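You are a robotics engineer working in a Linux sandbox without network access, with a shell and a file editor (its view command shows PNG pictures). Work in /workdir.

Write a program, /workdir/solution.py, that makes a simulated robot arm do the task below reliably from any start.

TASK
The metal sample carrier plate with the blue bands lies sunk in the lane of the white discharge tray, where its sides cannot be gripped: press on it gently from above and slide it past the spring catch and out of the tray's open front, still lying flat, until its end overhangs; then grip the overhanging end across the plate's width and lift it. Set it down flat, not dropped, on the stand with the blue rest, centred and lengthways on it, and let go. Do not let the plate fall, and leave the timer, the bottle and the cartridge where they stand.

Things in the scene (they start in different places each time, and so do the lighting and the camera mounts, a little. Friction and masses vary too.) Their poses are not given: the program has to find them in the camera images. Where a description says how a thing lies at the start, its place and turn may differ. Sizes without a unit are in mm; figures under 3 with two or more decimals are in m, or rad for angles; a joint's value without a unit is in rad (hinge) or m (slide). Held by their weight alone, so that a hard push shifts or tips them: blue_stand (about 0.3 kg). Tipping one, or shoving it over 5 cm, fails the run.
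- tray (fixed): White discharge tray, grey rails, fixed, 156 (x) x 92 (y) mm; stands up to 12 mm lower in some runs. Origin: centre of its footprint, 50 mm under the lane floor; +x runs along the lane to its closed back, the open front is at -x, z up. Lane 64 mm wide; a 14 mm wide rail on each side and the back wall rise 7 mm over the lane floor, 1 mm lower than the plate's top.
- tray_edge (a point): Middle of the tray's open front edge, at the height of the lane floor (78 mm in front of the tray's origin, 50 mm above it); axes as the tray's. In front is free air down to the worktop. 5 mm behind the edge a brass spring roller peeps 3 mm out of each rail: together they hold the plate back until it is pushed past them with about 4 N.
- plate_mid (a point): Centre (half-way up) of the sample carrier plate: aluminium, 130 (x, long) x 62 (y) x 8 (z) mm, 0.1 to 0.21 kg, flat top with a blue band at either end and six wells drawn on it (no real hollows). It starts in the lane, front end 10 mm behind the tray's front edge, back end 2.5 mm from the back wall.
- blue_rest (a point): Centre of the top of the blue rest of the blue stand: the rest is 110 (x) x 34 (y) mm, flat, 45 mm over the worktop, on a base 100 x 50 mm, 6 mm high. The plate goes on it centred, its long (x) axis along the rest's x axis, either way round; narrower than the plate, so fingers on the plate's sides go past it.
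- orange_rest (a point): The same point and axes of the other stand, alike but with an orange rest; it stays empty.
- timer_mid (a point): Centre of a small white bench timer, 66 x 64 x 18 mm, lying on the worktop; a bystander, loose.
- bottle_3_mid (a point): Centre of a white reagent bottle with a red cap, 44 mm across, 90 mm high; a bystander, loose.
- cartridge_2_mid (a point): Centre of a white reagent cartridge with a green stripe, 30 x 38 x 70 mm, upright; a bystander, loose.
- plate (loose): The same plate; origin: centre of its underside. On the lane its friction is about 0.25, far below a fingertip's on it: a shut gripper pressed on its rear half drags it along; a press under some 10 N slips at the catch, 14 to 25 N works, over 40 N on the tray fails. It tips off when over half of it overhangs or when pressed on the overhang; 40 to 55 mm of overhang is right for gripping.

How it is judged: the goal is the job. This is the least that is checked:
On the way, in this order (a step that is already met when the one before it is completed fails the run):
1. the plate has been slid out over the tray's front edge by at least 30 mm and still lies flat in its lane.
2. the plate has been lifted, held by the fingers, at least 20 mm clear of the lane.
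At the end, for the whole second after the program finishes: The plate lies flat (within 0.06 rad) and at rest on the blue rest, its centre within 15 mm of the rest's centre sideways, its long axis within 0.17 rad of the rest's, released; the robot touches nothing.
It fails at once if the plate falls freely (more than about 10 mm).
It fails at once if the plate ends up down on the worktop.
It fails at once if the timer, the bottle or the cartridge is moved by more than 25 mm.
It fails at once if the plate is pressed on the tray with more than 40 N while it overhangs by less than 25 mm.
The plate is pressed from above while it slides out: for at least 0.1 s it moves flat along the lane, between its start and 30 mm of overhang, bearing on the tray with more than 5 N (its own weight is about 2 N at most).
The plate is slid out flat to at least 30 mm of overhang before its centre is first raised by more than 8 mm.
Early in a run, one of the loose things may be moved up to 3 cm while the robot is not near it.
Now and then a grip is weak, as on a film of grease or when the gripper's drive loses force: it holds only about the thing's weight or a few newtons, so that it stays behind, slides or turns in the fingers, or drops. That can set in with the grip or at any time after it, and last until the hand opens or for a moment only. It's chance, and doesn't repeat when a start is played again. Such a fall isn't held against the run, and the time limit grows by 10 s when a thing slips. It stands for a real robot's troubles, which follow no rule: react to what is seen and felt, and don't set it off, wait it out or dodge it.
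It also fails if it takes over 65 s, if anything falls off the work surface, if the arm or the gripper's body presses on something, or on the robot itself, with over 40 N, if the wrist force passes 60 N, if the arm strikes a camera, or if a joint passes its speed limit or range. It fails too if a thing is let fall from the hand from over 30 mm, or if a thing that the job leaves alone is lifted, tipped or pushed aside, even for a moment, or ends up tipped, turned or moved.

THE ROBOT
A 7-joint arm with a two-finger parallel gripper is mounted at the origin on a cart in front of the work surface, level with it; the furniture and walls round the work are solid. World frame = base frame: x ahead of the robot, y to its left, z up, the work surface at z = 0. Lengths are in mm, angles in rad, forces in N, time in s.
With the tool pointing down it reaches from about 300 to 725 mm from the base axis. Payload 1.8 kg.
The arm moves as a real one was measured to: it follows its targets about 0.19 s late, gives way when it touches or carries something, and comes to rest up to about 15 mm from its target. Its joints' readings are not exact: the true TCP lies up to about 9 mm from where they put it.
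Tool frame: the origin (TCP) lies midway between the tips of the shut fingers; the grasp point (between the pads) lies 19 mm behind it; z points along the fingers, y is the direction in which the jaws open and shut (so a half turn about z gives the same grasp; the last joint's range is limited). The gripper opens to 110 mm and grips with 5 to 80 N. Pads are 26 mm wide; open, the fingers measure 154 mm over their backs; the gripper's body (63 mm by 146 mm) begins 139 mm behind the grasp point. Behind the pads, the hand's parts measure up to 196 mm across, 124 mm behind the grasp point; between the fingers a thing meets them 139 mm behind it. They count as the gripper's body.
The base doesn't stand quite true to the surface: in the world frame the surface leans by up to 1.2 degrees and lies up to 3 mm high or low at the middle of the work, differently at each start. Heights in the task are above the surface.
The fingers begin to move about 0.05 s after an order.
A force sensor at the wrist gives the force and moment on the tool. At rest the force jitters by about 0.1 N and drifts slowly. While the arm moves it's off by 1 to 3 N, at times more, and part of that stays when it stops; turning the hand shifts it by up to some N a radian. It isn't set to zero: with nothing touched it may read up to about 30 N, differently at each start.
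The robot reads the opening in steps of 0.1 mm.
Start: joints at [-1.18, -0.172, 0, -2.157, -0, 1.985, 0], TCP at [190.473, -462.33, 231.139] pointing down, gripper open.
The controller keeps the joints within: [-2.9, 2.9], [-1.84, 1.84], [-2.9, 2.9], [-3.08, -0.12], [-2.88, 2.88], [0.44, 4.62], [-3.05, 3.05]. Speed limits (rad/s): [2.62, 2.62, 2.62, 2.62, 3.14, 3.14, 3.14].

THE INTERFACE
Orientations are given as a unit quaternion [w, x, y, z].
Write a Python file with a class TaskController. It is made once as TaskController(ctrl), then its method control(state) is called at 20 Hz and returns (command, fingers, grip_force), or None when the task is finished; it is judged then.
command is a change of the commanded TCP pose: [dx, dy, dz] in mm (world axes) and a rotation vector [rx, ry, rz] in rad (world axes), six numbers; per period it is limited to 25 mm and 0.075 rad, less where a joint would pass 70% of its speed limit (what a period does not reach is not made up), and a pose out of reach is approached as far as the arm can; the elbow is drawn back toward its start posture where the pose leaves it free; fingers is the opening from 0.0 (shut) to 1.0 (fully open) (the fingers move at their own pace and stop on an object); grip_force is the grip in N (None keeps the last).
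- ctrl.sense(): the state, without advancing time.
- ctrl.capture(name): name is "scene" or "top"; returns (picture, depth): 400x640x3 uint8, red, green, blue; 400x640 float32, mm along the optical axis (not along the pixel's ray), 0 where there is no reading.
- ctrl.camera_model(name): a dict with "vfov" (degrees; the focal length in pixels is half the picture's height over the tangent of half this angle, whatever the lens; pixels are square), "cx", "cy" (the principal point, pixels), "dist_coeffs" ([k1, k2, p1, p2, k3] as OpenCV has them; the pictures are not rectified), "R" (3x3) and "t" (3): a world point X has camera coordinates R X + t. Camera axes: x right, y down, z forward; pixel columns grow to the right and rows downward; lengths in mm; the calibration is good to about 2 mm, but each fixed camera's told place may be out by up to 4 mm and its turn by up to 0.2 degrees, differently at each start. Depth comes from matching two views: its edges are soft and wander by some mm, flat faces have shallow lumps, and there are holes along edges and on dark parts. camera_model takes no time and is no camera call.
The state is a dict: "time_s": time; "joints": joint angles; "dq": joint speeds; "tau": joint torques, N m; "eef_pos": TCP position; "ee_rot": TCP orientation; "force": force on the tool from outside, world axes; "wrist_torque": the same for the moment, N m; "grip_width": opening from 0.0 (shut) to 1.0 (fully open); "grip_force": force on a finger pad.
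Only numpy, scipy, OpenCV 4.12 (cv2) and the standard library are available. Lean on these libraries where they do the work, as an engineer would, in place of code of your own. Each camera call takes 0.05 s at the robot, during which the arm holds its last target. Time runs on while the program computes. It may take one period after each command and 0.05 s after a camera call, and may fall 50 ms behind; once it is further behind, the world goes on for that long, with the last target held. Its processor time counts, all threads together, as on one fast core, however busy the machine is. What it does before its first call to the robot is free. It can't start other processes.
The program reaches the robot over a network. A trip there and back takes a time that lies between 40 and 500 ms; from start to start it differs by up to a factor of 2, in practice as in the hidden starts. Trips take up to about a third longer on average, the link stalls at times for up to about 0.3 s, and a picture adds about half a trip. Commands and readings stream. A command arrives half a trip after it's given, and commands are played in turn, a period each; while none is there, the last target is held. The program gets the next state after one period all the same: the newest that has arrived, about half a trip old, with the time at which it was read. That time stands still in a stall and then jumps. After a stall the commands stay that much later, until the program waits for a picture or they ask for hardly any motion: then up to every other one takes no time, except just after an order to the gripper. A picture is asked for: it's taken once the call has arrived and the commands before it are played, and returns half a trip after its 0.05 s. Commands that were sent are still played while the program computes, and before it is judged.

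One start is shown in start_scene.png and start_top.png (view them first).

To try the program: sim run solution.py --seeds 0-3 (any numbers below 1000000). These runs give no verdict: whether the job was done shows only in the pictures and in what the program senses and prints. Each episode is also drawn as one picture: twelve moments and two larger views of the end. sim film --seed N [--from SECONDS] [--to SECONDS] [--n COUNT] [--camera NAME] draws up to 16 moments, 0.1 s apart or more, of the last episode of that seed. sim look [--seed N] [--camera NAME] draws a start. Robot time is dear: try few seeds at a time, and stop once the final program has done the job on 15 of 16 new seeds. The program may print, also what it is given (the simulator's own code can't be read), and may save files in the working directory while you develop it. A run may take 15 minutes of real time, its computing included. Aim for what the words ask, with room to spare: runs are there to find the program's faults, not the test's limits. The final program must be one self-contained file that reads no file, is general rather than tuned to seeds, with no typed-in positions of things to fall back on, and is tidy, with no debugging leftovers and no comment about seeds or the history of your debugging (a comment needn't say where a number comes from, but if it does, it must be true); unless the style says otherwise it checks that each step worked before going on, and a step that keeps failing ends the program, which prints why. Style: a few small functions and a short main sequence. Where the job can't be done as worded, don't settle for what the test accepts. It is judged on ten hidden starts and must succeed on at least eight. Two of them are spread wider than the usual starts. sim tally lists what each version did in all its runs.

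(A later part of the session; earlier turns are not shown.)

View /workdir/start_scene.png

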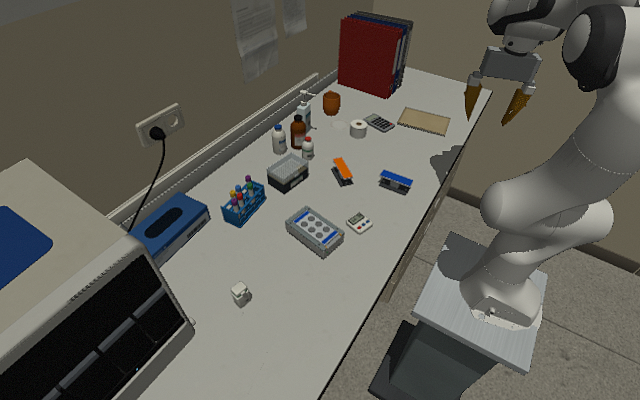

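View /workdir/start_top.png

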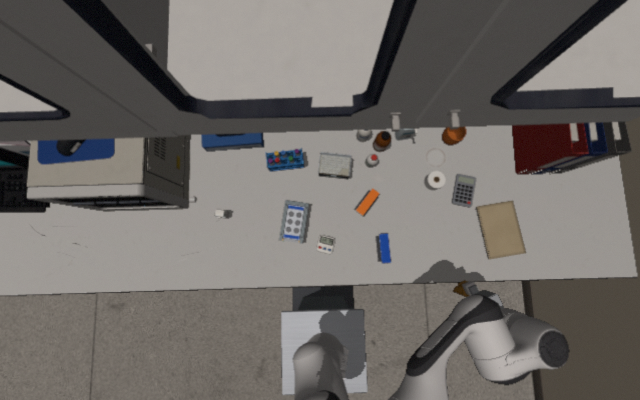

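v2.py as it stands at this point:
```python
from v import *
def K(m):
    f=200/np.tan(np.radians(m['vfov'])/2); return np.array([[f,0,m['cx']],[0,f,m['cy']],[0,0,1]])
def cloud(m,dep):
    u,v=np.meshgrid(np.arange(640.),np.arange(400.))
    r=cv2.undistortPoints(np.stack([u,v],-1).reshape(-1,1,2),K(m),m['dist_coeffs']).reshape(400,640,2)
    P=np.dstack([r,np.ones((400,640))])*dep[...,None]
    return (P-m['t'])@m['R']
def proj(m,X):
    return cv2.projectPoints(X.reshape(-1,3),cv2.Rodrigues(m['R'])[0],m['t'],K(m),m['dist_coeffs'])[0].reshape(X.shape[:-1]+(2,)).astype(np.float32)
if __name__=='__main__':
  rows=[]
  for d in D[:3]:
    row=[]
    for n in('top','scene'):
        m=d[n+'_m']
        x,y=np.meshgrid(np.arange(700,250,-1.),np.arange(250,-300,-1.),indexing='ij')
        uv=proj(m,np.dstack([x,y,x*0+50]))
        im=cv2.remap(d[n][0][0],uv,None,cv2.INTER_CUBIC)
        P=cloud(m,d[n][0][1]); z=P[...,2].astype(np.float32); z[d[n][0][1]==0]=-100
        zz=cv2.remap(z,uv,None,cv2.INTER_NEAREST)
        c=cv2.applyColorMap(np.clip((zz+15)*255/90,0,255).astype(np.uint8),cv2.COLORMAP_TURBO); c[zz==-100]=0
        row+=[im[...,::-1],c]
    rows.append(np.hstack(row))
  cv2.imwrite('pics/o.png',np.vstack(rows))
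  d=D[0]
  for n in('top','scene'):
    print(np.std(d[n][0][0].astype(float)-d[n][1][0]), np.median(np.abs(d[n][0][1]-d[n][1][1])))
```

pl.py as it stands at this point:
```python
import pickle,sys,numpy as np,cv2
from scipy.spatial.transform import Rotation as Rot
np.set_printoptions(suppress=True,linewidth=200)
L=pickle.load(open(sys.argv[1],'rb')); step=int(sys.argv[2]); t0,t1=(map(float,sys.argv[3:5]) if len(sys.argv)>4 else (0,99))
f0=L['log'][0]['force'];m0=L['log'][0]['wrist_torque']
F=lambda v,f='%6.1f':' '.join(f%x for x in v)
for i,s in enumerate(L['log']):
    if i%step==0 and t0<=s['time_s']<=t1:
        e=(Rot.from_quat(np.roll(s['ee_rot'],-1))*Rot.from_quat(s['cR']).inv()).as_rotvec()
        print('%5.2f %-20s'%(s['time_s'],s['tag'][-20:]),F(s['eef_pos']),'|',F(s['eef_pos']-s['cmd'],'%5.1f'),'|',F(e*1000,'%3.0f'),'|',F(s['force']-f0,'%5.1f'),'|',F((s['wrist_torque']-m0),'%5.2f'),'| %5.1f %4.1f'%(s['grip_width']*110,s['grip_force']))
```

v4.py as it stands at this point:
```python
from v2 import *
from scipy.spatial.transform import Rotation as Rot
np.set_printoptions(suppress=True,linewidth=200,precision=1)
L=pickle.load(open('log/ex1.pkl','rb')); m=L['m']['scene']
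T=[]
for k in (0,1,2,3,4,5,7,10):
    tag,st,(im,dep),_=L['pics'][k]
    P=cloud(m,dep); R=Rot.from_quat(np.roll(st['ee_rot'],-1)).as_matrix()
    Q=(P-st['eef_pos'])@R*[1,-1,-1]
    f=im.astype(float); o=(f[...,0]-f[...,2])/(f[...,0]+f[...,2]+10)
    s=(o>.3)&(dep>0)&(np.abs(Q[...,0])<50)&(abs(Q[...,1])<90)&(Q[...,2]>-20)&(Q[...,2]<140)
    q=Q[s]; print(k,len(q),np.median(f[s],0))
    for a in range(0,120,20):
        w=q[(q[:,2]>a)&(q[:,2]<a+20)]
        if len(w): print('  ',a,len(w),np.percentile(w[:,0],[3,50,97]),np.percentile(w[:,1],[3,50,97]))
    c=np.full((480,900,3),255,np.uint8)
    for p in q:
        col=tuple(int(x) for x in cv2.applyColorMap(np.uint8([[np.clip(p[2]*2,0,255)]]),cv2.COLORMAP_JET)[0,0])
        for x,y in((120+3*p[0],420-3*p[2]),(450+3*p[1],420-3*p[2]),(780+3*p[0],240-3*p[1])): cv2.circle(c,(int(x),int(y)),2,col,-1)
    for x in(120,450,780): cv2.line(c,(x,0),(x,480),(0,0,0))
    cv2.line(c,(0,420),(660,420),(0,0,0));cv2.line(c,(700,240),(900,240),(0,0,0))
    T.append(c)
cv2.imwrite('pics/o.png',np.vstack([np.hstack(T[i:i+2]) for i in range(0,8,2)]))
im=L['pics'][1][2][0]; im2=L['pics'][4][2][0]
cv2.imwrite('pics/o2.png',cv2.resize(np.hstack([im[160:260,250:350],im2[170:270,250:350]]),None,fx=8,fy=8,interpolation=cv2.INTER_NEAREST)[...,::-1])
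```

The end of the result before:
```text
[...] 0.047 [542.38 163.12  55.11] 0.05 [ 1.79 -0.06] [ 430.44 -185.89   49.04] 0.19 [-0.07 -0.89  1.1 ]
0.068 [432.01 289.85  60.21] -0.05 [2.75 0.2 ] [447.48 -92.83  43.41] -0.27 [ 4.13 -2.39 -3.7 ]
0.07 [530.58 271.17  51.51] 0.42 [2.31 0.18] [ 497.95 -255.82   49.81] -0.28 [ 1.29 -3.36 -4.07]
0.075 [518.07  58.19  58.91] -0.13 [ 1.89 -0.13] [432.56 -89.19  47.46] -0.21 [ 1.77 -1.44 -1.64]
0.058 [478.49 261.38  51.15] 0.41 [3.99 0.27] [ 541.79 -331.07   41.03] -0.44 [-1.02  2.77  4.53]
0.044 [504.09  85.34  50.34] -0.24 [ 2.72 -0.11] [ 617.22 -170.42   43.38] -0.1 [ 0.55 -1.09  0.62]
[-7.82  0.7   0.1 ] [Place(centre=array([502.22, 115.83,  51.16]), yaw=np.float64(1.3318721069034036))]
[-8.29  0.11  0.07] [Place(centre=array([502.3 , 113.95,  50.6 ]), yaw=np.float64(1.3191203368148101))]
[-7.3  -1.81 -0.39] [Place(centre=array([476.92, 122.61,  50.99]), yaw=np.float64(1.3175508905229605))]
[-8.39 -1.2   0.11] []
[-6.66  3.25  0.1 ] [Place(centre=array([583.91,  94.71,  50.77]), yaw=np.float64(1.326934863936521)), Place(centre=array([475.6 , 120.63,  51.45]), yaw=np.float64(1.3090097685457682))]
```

```bash
cd /workdir; cat solution.py devtail.py > dev.py; sim run dev.py --seeds 0-3
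```

```text
seed 0: ran (33.52 s, 0.07 s of it while the program computed)
  peaks (forces smoothed over 0.04 s; joint_speed as a share of its limit): {'wrist_N': 20.22, 'joint_speed': 0.29}
  printed:
    slid out: 45 mm of overhang
    grip 58.804705882352934 [  2.56   1.57 -18.67]
    droop 1.3748208592913964 58.70117647058823
    droop 0.028929715810977908 58.70117647058823 [45.18  1.3  14.27] Place(centre=array([ 645.69, -239.92,   43.25]), yaw=np.float64(-0.4837349897184168)) Place(centre=array([ 642.03, -222.1 ,   43.55]), yaw=np.float64(-0.4803302694173947))
    down False [-3.95  0.88  1.88]
    end None
    log/r157_608.pkl offset [-7.26  0.15 -3.97]
seed 1: ran (25.27 s)
  peaks (forces smoothed over 0.04 s; joint_speed as a share of its limit): {'wrist_N': 18.75, 'joint_speed': 0.3}
  printed:
    slid out: 47 mm of overhang
    grip 58.804705882352934 [  2.3    0.57 -19.43]
    droop -0.03770672444011043 58.804705882352934
    Traceback (most recent call last):
      File "/workdir/dev.py", line 387, in control
        r = super().control(st)
      File "/workdir/dev.py", line 366, in control
        return next(self.job, None)
      File "/workdir/dev.py", line 352, in do_job
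        rest = yield from put_down(arm, scene, rest)
               ^^^^^^^^^^^^^^^^^^^^^^^^^^^^^^^^^^^^^
      File "/workdir/dev.py", line 329, in put_down
        held = Rotation.from_euler("z", -yaw).apply(band - arm.tcp) - [BAND_FROM_CENTRE, 0, 0]
                                                    ~~~~~^~~~~~~~~
    TypeError: unsupported operand type(s) for -: 'NoneType' and 'float'
    
    log/r185_636.pkl offset [-0.98  1.47 -6.44]
seed 2: ran (31.72 s, 0.06 s of it while the program computed)
  peaks (forces smoothed over 0.04 s; joint_speed as a share of its limit): {'wrist_N': 19.56, 'joint_speed': 0.26}
  printed:
    slid out: 44 mm of overhang
    grip 58.804705882352934 [  2.45   1.62 -19.62]
    droop 1.4816884771707306 58.804705882352934
    droop 0.04022016495719366 58.804705882352934 [43.51  2.64 16.4 ] Place(centre=array([ 515.74, -187.13,   35.55]), yaw=np.float64(-0.35819273779676414)) Place(centre=array([ 501.58, -197.51,   34.82]), yaw=np.float64(-0.37024738545375346))
    down False [-0.06 -0.12  0.72]
    end (array([-2.47,  0.58,  7.81]), np.float64(-0.018526537665716436))
    log/r149_604.pkl offset [-2.95  3.19 -7.49]
seed 3: ran (31.21 s, 0.16 s of it while the program computed)
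  peaks (forces smoothed over 0.04 s; joint_speed as a share of its limit): {'wrist_N': 18.88, 'joint_speed': 0.23}
  printed:
    slid out: 46 mm of overhang
    grip 58.804705882352934 [  2.31   0.65 -19.04]
    droop -0.00012010215800891145 58.804705882352934
    droop -0.007317968131924724 58.804705882352934 [44.38  1.85 16.94] Place(centre=array([ 444.07, -223.16,   39.95]), yaw=np.float64(-0.10480837058642634)) Place(centre=array([ 423.08, -216.15,   38.92]), yaw=np.float64(-0.10226507148868137))
    down False [-0.5  -0.05  0.32]
    end (array([-2.34,  0.13,  7.14]), np.float64(0.002061860076557828))
    log/r145_622.pkl offset [-1.73  1.23 -1.37]
seed 0 drawn, picture: /workdir/pics/film_17_0.png
seed 1 drawn, picture: /workdir/pics/film_17_1.png
seed 2 drawn, picture: /workdir/pics/film_17_2.png
seed 3 drawn, picture: /workdir/pics/film_17_3.png
4 run
```

```bash
cd /workdir; cat > pp.py <<'E'
import pickle,sys,numpy as np,cv2
from v2 import proj
rows=[]
for f in sys.argv[1:]:
    L=pickle.load(open(f,'rb')); t=[]
    for n,st,(im,dep) in L['pics'][1:]:
        if n!='scene': continue
        u,v=proj(L['m'][n],(st['tcp']*[1,1,.6]+[20,0,10])[None])[0].astype(int)
        u=np.clip(u,60,580);v=np.clip(v,60,340)
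        c=cv2.resize(im[v-60:v+60,u-60:u+60],None,fx=3,fy=3,interpolation=cv2.INTER_CUBIC)
        cv2.putText(c,'%.1f'%st['time_s'],(5,20),0,.6,(255,255,0),2); t.append(c)
    t+=[np.zeros((360,360,3),np.uint8)]*(-len(t)%6)
    rows+=[np.hstack(t[i:i+6]) for i in range(0,len(t),6)]
cv2.imwrite('pics/o.png',np.vstack(rows)[...,::-1])
E
python3 pp.py log/r157_608.pkl log/r185_636.pkl log/r149_604.pkl log/r145_622.pkl; python3 pl.py log/r157_608.pkl 5
```

View /workdir/pics/o.png

```text
 0.00 slide_.move           190.8 -462.8  232.0 |  -0.3  -0.5   0.1 |  -0  -0  -1 |   0.0   0.0   0.0 |  0.00  0.00  0.00 | 109.9  0.0
 0.57 slide_.move           191.0 -462.7  232.0 | -11.7 -18.2   2.2 |  -0   0 -30 |  -0.4  -0.2  -0.2 | -0.02  0.04  0.01 |  68.0  0.0
 0.82 slide_.move           200.7 -455.4  230.0 | -29.0 -52.6   5.1 |   3   4 -76 |  -1.5  -1.0   0.4 | -0.13  0.06 -0.01 |   1.2  0.0
 1.07 slide_.move           226.7 -420.1  224.1 | -43.2 -79.0   6.6 |  11  17 -104 |  -1.0   0.2  -0.0 | -0.17  0.02 -0.02 |   0.4  0.0
 1.31 slide_.move           265.8 -360.5  219.0 | -53.5 -95.6  10.6 |  18  23 -133 |  -2.2  -0.0  -0.3 | -0.15 -0.01 -0.02 |   0.4  0.0
 1.57 slide_.move           316.9 -280.4  211.2 | -56.8 -99.2  12.7 |  14  25 -144 |  -1.6  -0.1   0.1 | -0.13 -0.05 -0.04 |   0.4  0.0
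 1.81 slide_.move           367.5 -197.9  202.0 | -60.8 -100.6  13.5 |   4  22 -151 |  -1.1   0.4  -0.9 | -0.11 -0.13 -0.05 |   0.4  0.0
 2.07 slide_.move           415.6 -111.4  192.9 | -62.1 -90.3  13.5 | -17   9 -136 |  -1.6  -0.4  -0.5 | -0.02 -0.02 -0.05 |   0.4  0.0
 2.32 slide_.move           460.3  -31.2  184.8 | -57.5 -71.9  12.7 | -10  -3 -116 |  -2.4   1.2   1.0 | -0.01 -0.02 -0.06 |   0.4  0.0
 2.57 slide_.move           500.2   32.3  178.3 | -44.7 -50.0  11.2 |  -3  -3 -80 |  -2.0  -0.2   0.3 | -0.05 -0.06 -0.07 |   0.4  0.0
 2.82 slide_.move           531.1   77.0  171.4 | -25.4 -23.1   6.4 |   3  -0 -34 |  -1.9   0.0  -0.1 | -0.09 -0.09 -0.07 |   0.4  0.0
 3.07 slide_.move           549.5  101.7  165.8 | -10.1   1.8   9.3 |  12   0   3 |  -2.1   0.3  -0.0 | -0.08 -0.10 -0.08 |   0.4  0.0
 3.32 slide_.move           555.4  100.7  159.9 | -13.9   3.1  32.7 |   8   6   6 |  -2.5  -1.1   0.5 | -0.17 -0.02 -0.09 |   0.4  0.0
 3.57 slide_.move           563.9   96.0  137.6 | -16.9   1.2  45.4 |   4   6   4 |  -2.6  -1.3   0.5 | -0.15 -0.05 -0.09 |   0.4  0.0
 3.82 slide_.move           574.2   93.3  100.4 | -14.0   0.3  30.3 |   5   9   4 |  -1.7  -0.6  -0.2 | -0.15 -0.09 -0.09 |   0.4  0.0
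 4.07 slide_.settle         581.8   92.1   72.0 |  -7.1  -0.8   4.1 |   8  15   3 |  -2.4  -0.7   0.0 | -0.17 -0.11 -0.09 |   0.4  0.0
 4.32 slide_.settle         586.3   92.3   66.3 |  -2.6  -0.6  -1.6 |   5  14   3 |  -2.6  -0.5  -0.3 | -0.16 -0.08 -0.08 |   0.4  0.0
 4.57 slide_.settle         590.5   93.2   68.1 |   1.6   0.3   0.1 |  -1   5   4 |  -2.4  -0.6  -0.0 | -0.12 -0.06 -0.09 |   0.4  0.0
 4.82 slide_.settle         592.2   92.2   67.6 |   3.3  -0.7  -0.4 |  -7  -0   4 |  -2.6  -0.6  -0.2 | -0.12 -0.04 -0.09 |   0.4  0.0
 5.07 slide_.settle         593.0   90.5   67.0 |   4.1  -2.4  -0.9 | -13  -2   4 |  -2.6  -0.7  -0.3 | -0.09 -0.04 -0.09 |   0.4  0.0
 5.32 slide_.settle         593.2   89.9   66.5 |   4.3  -3.0  -1.4 | -15  -3   1 |  -2.6  -0.7  -0.1 | -0.09 -0.04 -0.09 |   0.4  0.0
 5.57 slide_.settle         592.6   91.8   66.0 |   3.8  -1.1  -1.9 |  -9  -1  -7 |  -2.6  -0.8   0.1 | -0.11 -0.05 -0.09 |   0.4  0.0
 5.82 slide_.settle         592.5   93.4   66.5 |   3.6   0.5  -1.4 |  -4  -0 -15 |  -2.3  -0.5  -0.0 | -0.12 -0.05 -0.09 |   0.4  0.0
 6.07 slide_.press_         592.2   93.9   67.8 |   3.3   1.0   4.1 |  -1  -1 -13 |  -2.4  -0.4   0.1 | -0.12 -0.04 -0.08 |   0.4  0.0
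 6.32 slide_.press_         590.2   93.3   66.1 |   1.3   0.4   9.4 |   0  -0  -6 |  -2.6  -0.7   0.3 | -0.13 -0.05 -0.08 |   0.4  0.0
 6.57 slide_.press_         587.2   92.4   60.5 |  -1.7  -0.5  10.7 |  -0  -1  -1 |  -2.8  -0.9  -0.2 | -0.13 -0.04 -0.08 |   0.4  0.0
 6.82 slide_.press_         585.1   91.9   56.1 |  -3.8  -1.0  13.4 |  -1  -2   1 |  -2.6  -0.6  -0.1 | -0.13 -0.03 -0.08 |   0.4  0.0
 7.07 slide_.press_         584.9   91.9   53.8 |  -4.0  -1.0  17.1 |  -1  -3   1 |  -4.4  -0.9   6.3 | -0.20  0.60 -0.07 |   0.4  2.9
 7.32 slide_.press_         585.0   91.9   53.7 |  -3.9  -1.0  21.6 |  -2  -3   1 |  -5.0  -1.0   7.9 | -0.22  0.83 -0.07 |   0.4  3.9
 7.57 slide_.press_         585.0   91.9   53.6 |  -3.9  -1.0  25.5 |  -2  -3   1 |  -5.6  -1.0  10.0 | -0.23  1.08 -0.06 |   0.4  4.9
 7.82 slide_.press_         585.0   91.9   53.4 |  -3.9  -1.0  28.4 |  -2  -3   1 |  -6.4  -0.9  12.5 | -0.28  1.36 -0.07 |   0.4  6.3
 8.07 slide_.press_         585.0   91.9   53.3 |  -3.9  -1.0  30.4 |  -2  -3   1 |  -7.0  -1.2  14.5 | -0.31  1.57 -0.06 |   0.4  7.2
 8.32 slide_.press_         585.0   91.9   53.2 |   1.9  -2.4  31.8 |  -2  -3   1 |  -7.3  -1.1  15.8 | -0.33  1.72 -0.06 |   0.4  7.9
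 8.57 slide_.press_         584.8   92.0   52.9 |  11.5  -4.6  31.9 |  -2  -6   1 |  -6.8  -2.4  19.0 | -0.72  1.62 -0.06 |   0.4  9.5
 8.82 slide_.press_         584.5   92.4   53.0 |  20.9  -6.6  32.3 |  -2 -22   3 |  -4.3  -3.3  17.4 | -1.06  0.57 -0.07 |   0.4  8.9
 9.07 slide_.press_         584.1   92.7   53.0 |  30.2  -8.6  33.1 |  -0 -40   5 |  -1.5  -4.7  16.6 | -1.39 -0.47 -0.11 |   0.4  8.4
 9.32 slide_.press_         583.3   93.5   53.0 |  39.2 -10.1  34.3 |   1 -58   7 |   1.1  -4.5  16.1 | -1.34 -1.26 -0.13 |   0.4  8.2
 9.57 slide_.press_         581.3   94.9   53.0 |  46.9 -11.1  35.7 |   3 -73  10 |   3.5  -5.7  15.9 | -1.72 -2.09 -0.18 |   0.4  8.0
 9.82 slide_.press_         574.8   96.6   52.9 |  50.0 -11.7  36.7 |   3 -78  16 |   3.1  -5.6  16.6 | -1.77 -1.96 -0.20 |   0.4  8.5
10.07 slide_.press_         565.4   98.9   52.9 |  50.4 -11.7  37.5 |   2 -79  22 |   3.0  -5.6  17.1 | -1.80 -2.01 -0.20 |   0.4  8.7
10.32 slide_.press_         556.7  101.1   52.8 |  51.5 -11.8  38.1 |   3 -82  23 |   3.1  -6.3  17.7 | -1.88 -2.08 -0.23 |   0.4  9.0
10.57 slide_.press_         548.0  103.3   52.8 |  51.2 -11.6  38.5 |   3 -84  23 |   3.2  -6.5  18.2 | -1.96 -2.12 -0.24 |   0.4  9.2
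10.82 slide_.press_         539.6  105.4   52.8 |  47.8 -10.8  38.7 |   4 -85  23 |   3.0  -6.6  18.3 | -1.99 -2.13 -0.23 |   0.4  9.2
11.07 slide_.press_         533.5  106.9   52.8 |  44.1  -9.8  39.1 |   4 -85  22 |   3.3  -6.1  18.0 | -1.95 -2.11 -0.23 |   0.4  9.2
11.32 slide_.press_.move    530.4  107.7   52.7 |  40.2  -8.8  38.3 |   5 -86  22 |   2.9  -6.4  18.2 | -1.95 -2.13 -0.22 |   0.4  9.3
11.57 slide_.press_.move    529.7  107.8   52.8 |  22.3  -4.6  28.9 |   5 -86  21 |   2.9  -5.2  17.5 | -1.65 -2.00 -0.21 |   0.4  8.9
11.82 slide_.press_.move    530.3  107.6   53.5 |   3.6  -0.3  18.8 |   9 -84  14 |  -0.2  -2.8   9.6 | -0.75 -0.81 -0.11 |   0.4  4.9
12.07 slide_.press_.wait    531.0  107.0   53.7 |   0.4   0.1  16.7 |   7 -56   5 |  -3.7  -1.3   7.6 | -0.24  0.63 -0.06 |   0.4  3.9
12.32 slide_.move           531.2  106.8   53.6 |   0.5  -0.1  16.1 |   6 -39   2 |  -5.1  -1.0   8.3 | -0.26  0.98 -0.05 |   0.4  4.3
12.71 slide_.move           531.2  106.8   53.7 |   0.3  -0.1   0.6 |   6 -38   1 |  -4.7  -0.9   7.2 | -0.24  0.80 -0.06 |   0.4  3.6
12.96 slide_.move           531.2  106.5   55.4 |   0.1  -0.2 -20.5 |   4 -33   1 |  -2.6  -0.8  -0.1 | -0.15  0.08 -0.08 |   0.4  0.0
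13.20 pick_u.move           534.9  106.9   67.1 |   4.3  -0.0 -16.5 |   2 -26   1 |  -2.4  -0.5   0.1 | -0.13  0.02 -0.08 |   0.4  0.0
13.46 pick_u.move           536.7  107.3   82.2 |  24.6  -4.5   0.0 |   2 -28   1 |  -2.6  -0.5   0.5 | -0.16  0.00 -0.07 |  42.4  0.0
13.71 pick_u.move           526.5  111.4   83.1 |  43.4  -8.1   3.2 |   2 -17   8 |  -1.9  -0.8   0.1 | -0.15 -0.12 -0.08 |  91.5  0.0
13.96 pick_u.move           495.6  118.3   79.5 |  26.3  -4.8   0.6 |   1   4  22 |  -3.7  -0.7   0.7 | -0.12 -0.04 -0.09 |  92.0  0.0
14.21 pick_u.move           472.0  122.3   80.6 |   2.7  -0.8  10.2 |  -2  13  25 |  -2.8  -0.4   0.4 | -0.08 -0.02 -0.10 |  92.0  0.0
14.46 pick_u.move           467.4  121.6   77.3 |  -1.9  -1.5  15.4 |  -0   5  18 |  -2.3  -0.7   0.1 | -0.10 -0.09 -0.09 |  92.0  0.0
14.70 pick_u.settle         464.1  121.0   69.0 |  -5.2  -2.2   7.1 |   1  -2   9 |  -2.6  -0.7  -0.2 | -0.14 -0.02 -0.09 |  92.0  0.0
14.96 pick_u.settle         464.2  122.0   65.6 |  -5.0  -1.2   3.7 |   2  -4   2 |  -2.6  -0.5   0.3 | -0.12 -0.04 -0.08 |  92.0  0.0
15.20 pick_u.settle         464.6  122.8   62.6 |  -4.7  -0.4   0.7 |   2  -3  -1 |  -2.7  -0.8   0.2 | -0.12 -0.03 -0.09 |  92.0  0.0
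15.46 pick_u.settle         464.8  123.1   60.5 |  -4.5  -0.0  -1.4 |   2  -2  -2 |  -2.5  -0.5   0.2 | -0.13 -0.03 -0.08 |  92.0  0.0
15.71 pick_u.settle         467.8  124.0   60.8 |  -1.5   0.8  -1.1 |   3  -3  -2 |  -2.1  -0.4   0.3 | -0.13 -0.04 -0.08 |  92.0  0.0
15.96 pick_u.lower          470.5  124.5   61.2 |   1.2   1.3   6.4 |   3  -5  -2 |  -2.5  -0.4   0.1 | -0.13 -0.04 -0.08 |  92.0  0.0
16.21 pick_u.lower          469.4  124.0   57.4 |   0.1   0.8  11.3 |   2   1  -3 |  -2.6  -0.9   0.0 | -0.13 -0.03 -0.08 |  92.0  0.0
16.40 pick_u.lower          469.3  123.9   50.9 |   0.1   0.8  11.4 |   1   4  -3 |  -3.0  -0.9   0.1 | -0.13 -0.05 -0.09 |  92.0  0.0
16.71 pick_u.lower          470.3  124.3   40.7 |   1.0   1.1   5.1 |   2   5  -3 |  -2.5  -0.3   0.1 | -0.12 -0.06 -0.08 |  92.0  0.0
16.96 pick_u.finger.wait    471.2  124.6   36.7 |   1.9   1.4   2.6 |   2   4  -3 |  -2.5  -0.9  -0.0 | -0.14 -0.06 -0.08 |  92.0  0.0
17.21 pick_u.finger.wait    471.9  124.7   35.2 |   2.6   1.6   1.2 |   2   3  -3 |  -2.8  -0.7   1.4 | -0.11  0.09 -0.08 |  58.8 50.4
17.46 pick_u.finger.wait    471.8  124.7   35.2 |   2.6   1.6   1.2 |   2   3  -3 |  -3.3  -0.8   1.7 | -0.15  0.17 -0.09 |  58.8 50.4
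17.85 pick_u.move           471.9  124.7   35.2 |   2.6   1.6  -0.1 |   2   3  -3 |  -3.3  -0.8   1.4 | -0.13  0.16 -0.09 |  58.8 50.4
18.10 pick_u.move           471.8  124.7   35.2 |   2.6   1.6 -13.6 |   2   3  -3 |  -3.1  -0.9   1.6 | -0.13  0.15 -0.09 |  58.8 50.4
18.35 pick_u.move           472.6  124.9   36.5 |   3.4   1.7 -31.2 |   3   1  -3 |  -2.8  -1.1  -2.5 | -0.25  0.16 -0.11 |  58.8 50.6
18.60 pick_u.move           475.7  124.8   49.4 |   6.4   1.7 -29.2 |   5  -9  -4 |  -3.1  -0.3  -2.0 | -0.13  0.05 -0.09 |  58.7 50.6
18.85 pick_u.wait           477.7  126.2   67.1 |   8.5   3.0 -11.9 |   6 -17  -2 |  -2.5  -0.4  -1.2 | -0.12  0.06 -0.08 |  58.7 50.6
19.38 put_do.move           477.6  126.0   70.2 |   8.3   2.9 -14.4 |   6 -18  -3 |  -2.5  -0.5  -1.9 | -0.13  0.08 -0.08 |  58.7 50.6
19.62 put_do.move           474.8  125.2   71.4 |   5.5   2.1 -42.1 |   4 -10  -3 |  -2.3  -0.3  -2.6 | -0.12  0.05 -0.08 |  58.7 50.6
19.88 put_do.move           473.2  124.5   95.7 |   3.9   1.3 -51.9 |   1   1  -3 |  -3.2  -1.1  -2.8 | -0.11  0.02 -0.09 |  58.7 50.6
20.12 put_do.move           474.7  124.7  134.4 |   5.4   1.6 -28.1 |   1  -4  -3 |  -2.4  -1.0  -1.0 | -0.11  0.01 -0.07 |  58.7 50.6
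20.38 put_do.move           474.9  124.6  157.2 |  -1.5  17.6  -5.3 |   3 -11 -23 |  -2.4  -0.6  -0.9 | -0.10  0.04 -0.08 |  58.7 50.6
20.62 put_do.move           475.3  115.7  158.8 | -20.8  53.9  -3.7 |   4  -6 -74 |  -2.7   0.4  -2.2 |  0.00  0.10 -0.08 |  58.7 50.6
20.88 put_do.move           488.5   77.8  162.5 | -36.3  81.4  -0.1 |  13 -10 -110 |  -2.6  -0.1  -1.6 | -0.06  0.12 -0.08 |  58.7 50.6
21.12 put_do.move           514.4   13.0  165.2 | -42.1  89.1   2.6 |  15 -17 -128 |  -2.3   0.0  -1.2 | -0.16  0.11 -0.09 |  58.7 50.6
21.38 put_do.move           543.9  -63.4  165.9 | -41.3  78.0   3.4 |  -0 -20 -119 |  -3.3  -0.9  -1.6 | -0.20  0.08 -0.10 |  58.7 50.6
21.62 put_do.move           571.0 -133.8  166.2 | -33.9  52.9   3.7 | -16 -16 -92 |  -2.5  -1.5  -1.7 | -0.25  0.06 -0.11 |  58.7 50.6
21.88 put_do.move           592.7 -183.4  164.9 | -19.3  19.5   2.4 | -20 -10 -51 |  -2.8  -2.4  -1.6 | -0.26  0.02 -0.11 |  58.7 50.6
22.12 put_do.settle         604.7 -206.7  162.6 |  -7.4  -3.9   0.0 | -24  -5 -23 |  -2.9  -2.5  -1.7 | -0.29  0.01 -0.12 |  58.7 50.6
22.38 put_do.settle         609.9 -203.5  161.8 |  -2.1  -0.7  -0.7 | -17   0 -10 |  -3.0  -0.9  -1.6 | -0.14  0.02 -0.11 |  58.7 50.6
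22.62 put_do.settle         612.9 -200.5  162.7 |   0.8   2.4   0.1 |  -9   1  -1 |  -3.2  -1.6  -1.7 | -0.18  0.01 -0.11 |  58.7 50.6
22.88 put_do.settle         613.2 -202.2  162.8 |   1.2   0.7   0.3 |  -3   1   1 |  -3.2  -1.0  -1.6 | -0.24  0.02 -0.12 |  58.7 50.6
23.12 put_do.settle         613.0 -203.2  162.5 |   0.9  -0.3  -0.1 |   1   0   1 |  -3.3  -1.6  -1.3 | -0.26  0.03 -0.12 |  58.7 50.6
23.38 put_do.settle         613.2 -202.3  162.2 |   1.1   0.5  -0.4 |   5  -1   1 |  -3.2  -1.3  -1.8 | -0.27  0.03 -0.11 |  58.7 50.6
23.62 put_do.settle         613.5 -201.2  161.9 |   1.4   1.7  -0.6 |   9  -1   2 |  -3.0  -1.6  -1.7 | -0.28  0.04 -0.12 |  58.7 50.6
23.88 put_do.settle         613.7 -200.4  161.8 |   1.6   2.4  -0.8 |  12  -2   3 |  -3.2  -1.5  -1.1 | -0.28  0.03 -0.12 |  58.7 50.6
24.27 put_do.move           613.8 -199.9  161.6 |   1.7   4.6   9.3 |  14  -3  64 |  -3.2  -1.5  -1.6 | -0.29  0.03 -0.12 |  58.7 50.6
24.52 put_do.move           612.6 -201.4  159.1 |   0.4   7.4  33.6 |  16  -0 188 |  -3.3  -1.7  -0.6 | -0.27 -0.00 -0.11 |  58.7 50.6
24.77 put_do.move           609.1 -204.5  138.1 |  -3.1   9.7  45.8 |  20  15 251 |  -3.5  -1.3  -1.1 | -0.25 -0.01 -0.10 |  58.7 50.6
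25.02 put_do.move           608.4 -211.1  102.5 |  -3.9   7.4  37.0 |  14  21 226 |  -2.8  -1.1  -1.8 | -0.19 -0.04 -0.10 |  58.7 50.6
25.27 put_do.move           606.9 -217.8   72.2 |  -5.5   2.4  16.9 |   8  28 123 |  -2.2  -1.2  -2.1 | -0.17 -0.04 -0.08 |  58.7 50.6
25.52 put_do.settle         606.7 -219.8   58.2 |  -5.6   0.4   3.0 |   6  31  41 |  -1.9  -0.2  -2.3 | -0.10 -0.06 -0.07 |  58.7 50.6
25.77 put_do.settle         608.6 -220.7   58.1 |  -3.7  -0.5   2.9 |   4  25  23 |  -2.0  -0.0  -1.2 | -0.09 -0.04 -0.07 |  58.7 50.6
26.02 put_do.settle         611.7 -221.2   58.2 |  -0.6  -1.0   3.0 |   2  16  12 |  -2.1  -0.2  -1.2 | -0.09 -0.02 -0.07 |  58.7 50.6
26.27 put_do.settle         613.6 -220.5   56.0 |   1.3  -0.3   0.8 |   2   7   3 |  -2.1  -0.2  -1.7 | -0.09  0.02 -0.06 |  58.7 50.6
26.52 put_do.settle         614.2 -219.9   53.5 |   1.8   0.4  -1.8 |   4   2  -2 |  -2.2   0.1  -1.6 | -0.09  0.05 -0.06 |  58.7 50.6
26.77 put_do.settle         614.4 -219.4   52.3 |   2.1   0.8  -2.9 |   6  -1  -4 |  -1.9  -0.4  -1.8 | -0.10  0.04 -0.05 |  58.7 50.6
26.92 put_do.settle         614.6 -219.1   52.2 |   2.3   1.1  -3.0 |   7  -2  -4 |  -2.0  -0.2  -1.6 | -0.11  0.06 -0.06 |  58.7 50.6
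27.27 put_do.settle         614.9 -218.7   52.2 |   2.5   1.5  -3.1 |   9  -3  -5 |  -2.0  -0.1  -1.5 | -0.12  0.05 -0.06 |  58.7 50.6
27.52 put_do.lower          615.1 -218.2   52.1 |   2.7   2.0   0.6 |  11  -4  -5 |  -1.8   0.1  -1.5 | -0.12  0.05 -0.06 |  58.7 50.6
27.77 put_do.lower          615.1 -218.3   52.3 |   2.8   1.9   4.6 |  11  -4  -5 |  -1.8   0.0  -1.4 | -0.12  0.05 -0.06 |  58.7 50.6
28.02 put_do.lower          613.6 -219.0   49.8 |   1.3   1.2   5.8 |   6  -3  -3 |  -1.9   0.1  -1.6 | -0.10  0.05 -0.06 |  58.7 50.6
28.27 put_do.lower          611.4 -219.7   46.5 |  -0.9   0.5   6.2 |   1  -1  -0 |  -2.2   0.0  -1.9 | -0.09  0.05 -0.06 |  58.7 50.6
28.52 put_do.lower          609.7 -220.0   43.7 |  -2.6   0.2   7.2 |  -3   1   1 |  -2.0  -0.4  -1.5 | -0.07  0.04 -0.06 |  58.7 50.6
28.77 put_do.lower          608.6 -219.9   41.6 |  -3.7   0.3   8.9 |  -4   1   2 |  -1.9  -0.1  -1.6 | -0.05  0.04 -0.07 |  58.7 50.6
29.02 put_do.lower          608.2 -219.4   40.0 |  -4.1   0.8  11.0 |  -3   0   2 |  -1.8   0.1  -1.1 | -0.05  0.06 -0.05 |  58.7 50.6
29.27 put_do.wait           608.7 -219.4   39.1 |  -3.7   0.8  10.9 |  -2  -1   1 |  -2.6  -0.1   1.2 | -0.05  0.29 -0.07 |  58.7 50.6
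29.86 put_do.finger.wait    608.7 -219.4   39.1 |  -3.6   0.8  10.9 |  -1  -2  -1 |  -3.1   0.3   3.5 | -0.01  0.52 -0.07 |  58.7 50.7
30.11 put_do.finger.wait    610.5 -219.4   36.0 |  -1.8   0.8   7.8 |  -2  -6  -0 |  -2.0  -0.4   0.1 | -0.10 -0.00 -0.05 |  83.8  0.0
30.36 put_do.finger.wait    610.4 -219.3   34.6 |  -1.9   0.9   6.3 |  -1  -5   0 |  -2.0  -0.2   0.2 | -0.10 -0.01 -0.06 |  84.0  0.0
30.61 put_do.move           610.5 -219.4   34.6 |  -1.9   0.8  -0.2 |  -1  -5   0 |  -1.8  -0.1   0.3 | -0.09 -0.01 -0.06 |  84.0  0.0
30.86 put_do.move           610.5 -219.4   34.5 |  -1.9   0.9 -24.5 |  -1  -5   0 |  -1.8  -0.1   0.2 | -0.10 -0.00 -0.06 |  84.0  0.0
31.11 put_do.move           614.1 -220.6   37.7 |   1.8  -0.4 -55.0 |  -4 -12   1 |  -2.3  -0.2  -0.6 | -0.08  0.05 -0.05 |  84.0  0.0
31.36 put_do.move           621.9 -223.1   58.0 |   9.6  -2.8 -65.8 |  -9 -26   1 |  -2.0  -0.0  -0.7 | -0.08  0.04 -0.05 |  84.0  0.0
31.61 put_do.move           623.1 -223.1   95.4 |  10.7  -2.9 -46.2 |  -8 -28   1 |  -2.0  -0.1   0.5 | -0.08  0.06 -0.05 |  84.0  0.0
31.86 put_do.wait           622.7 -222.8  126.9 |  10.3  -2.6 -16.3 |  -8 -31   2 |  -2.1   0.2   0.5 | -0.09  0.08 -0.04 |  84.0  0.0
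```

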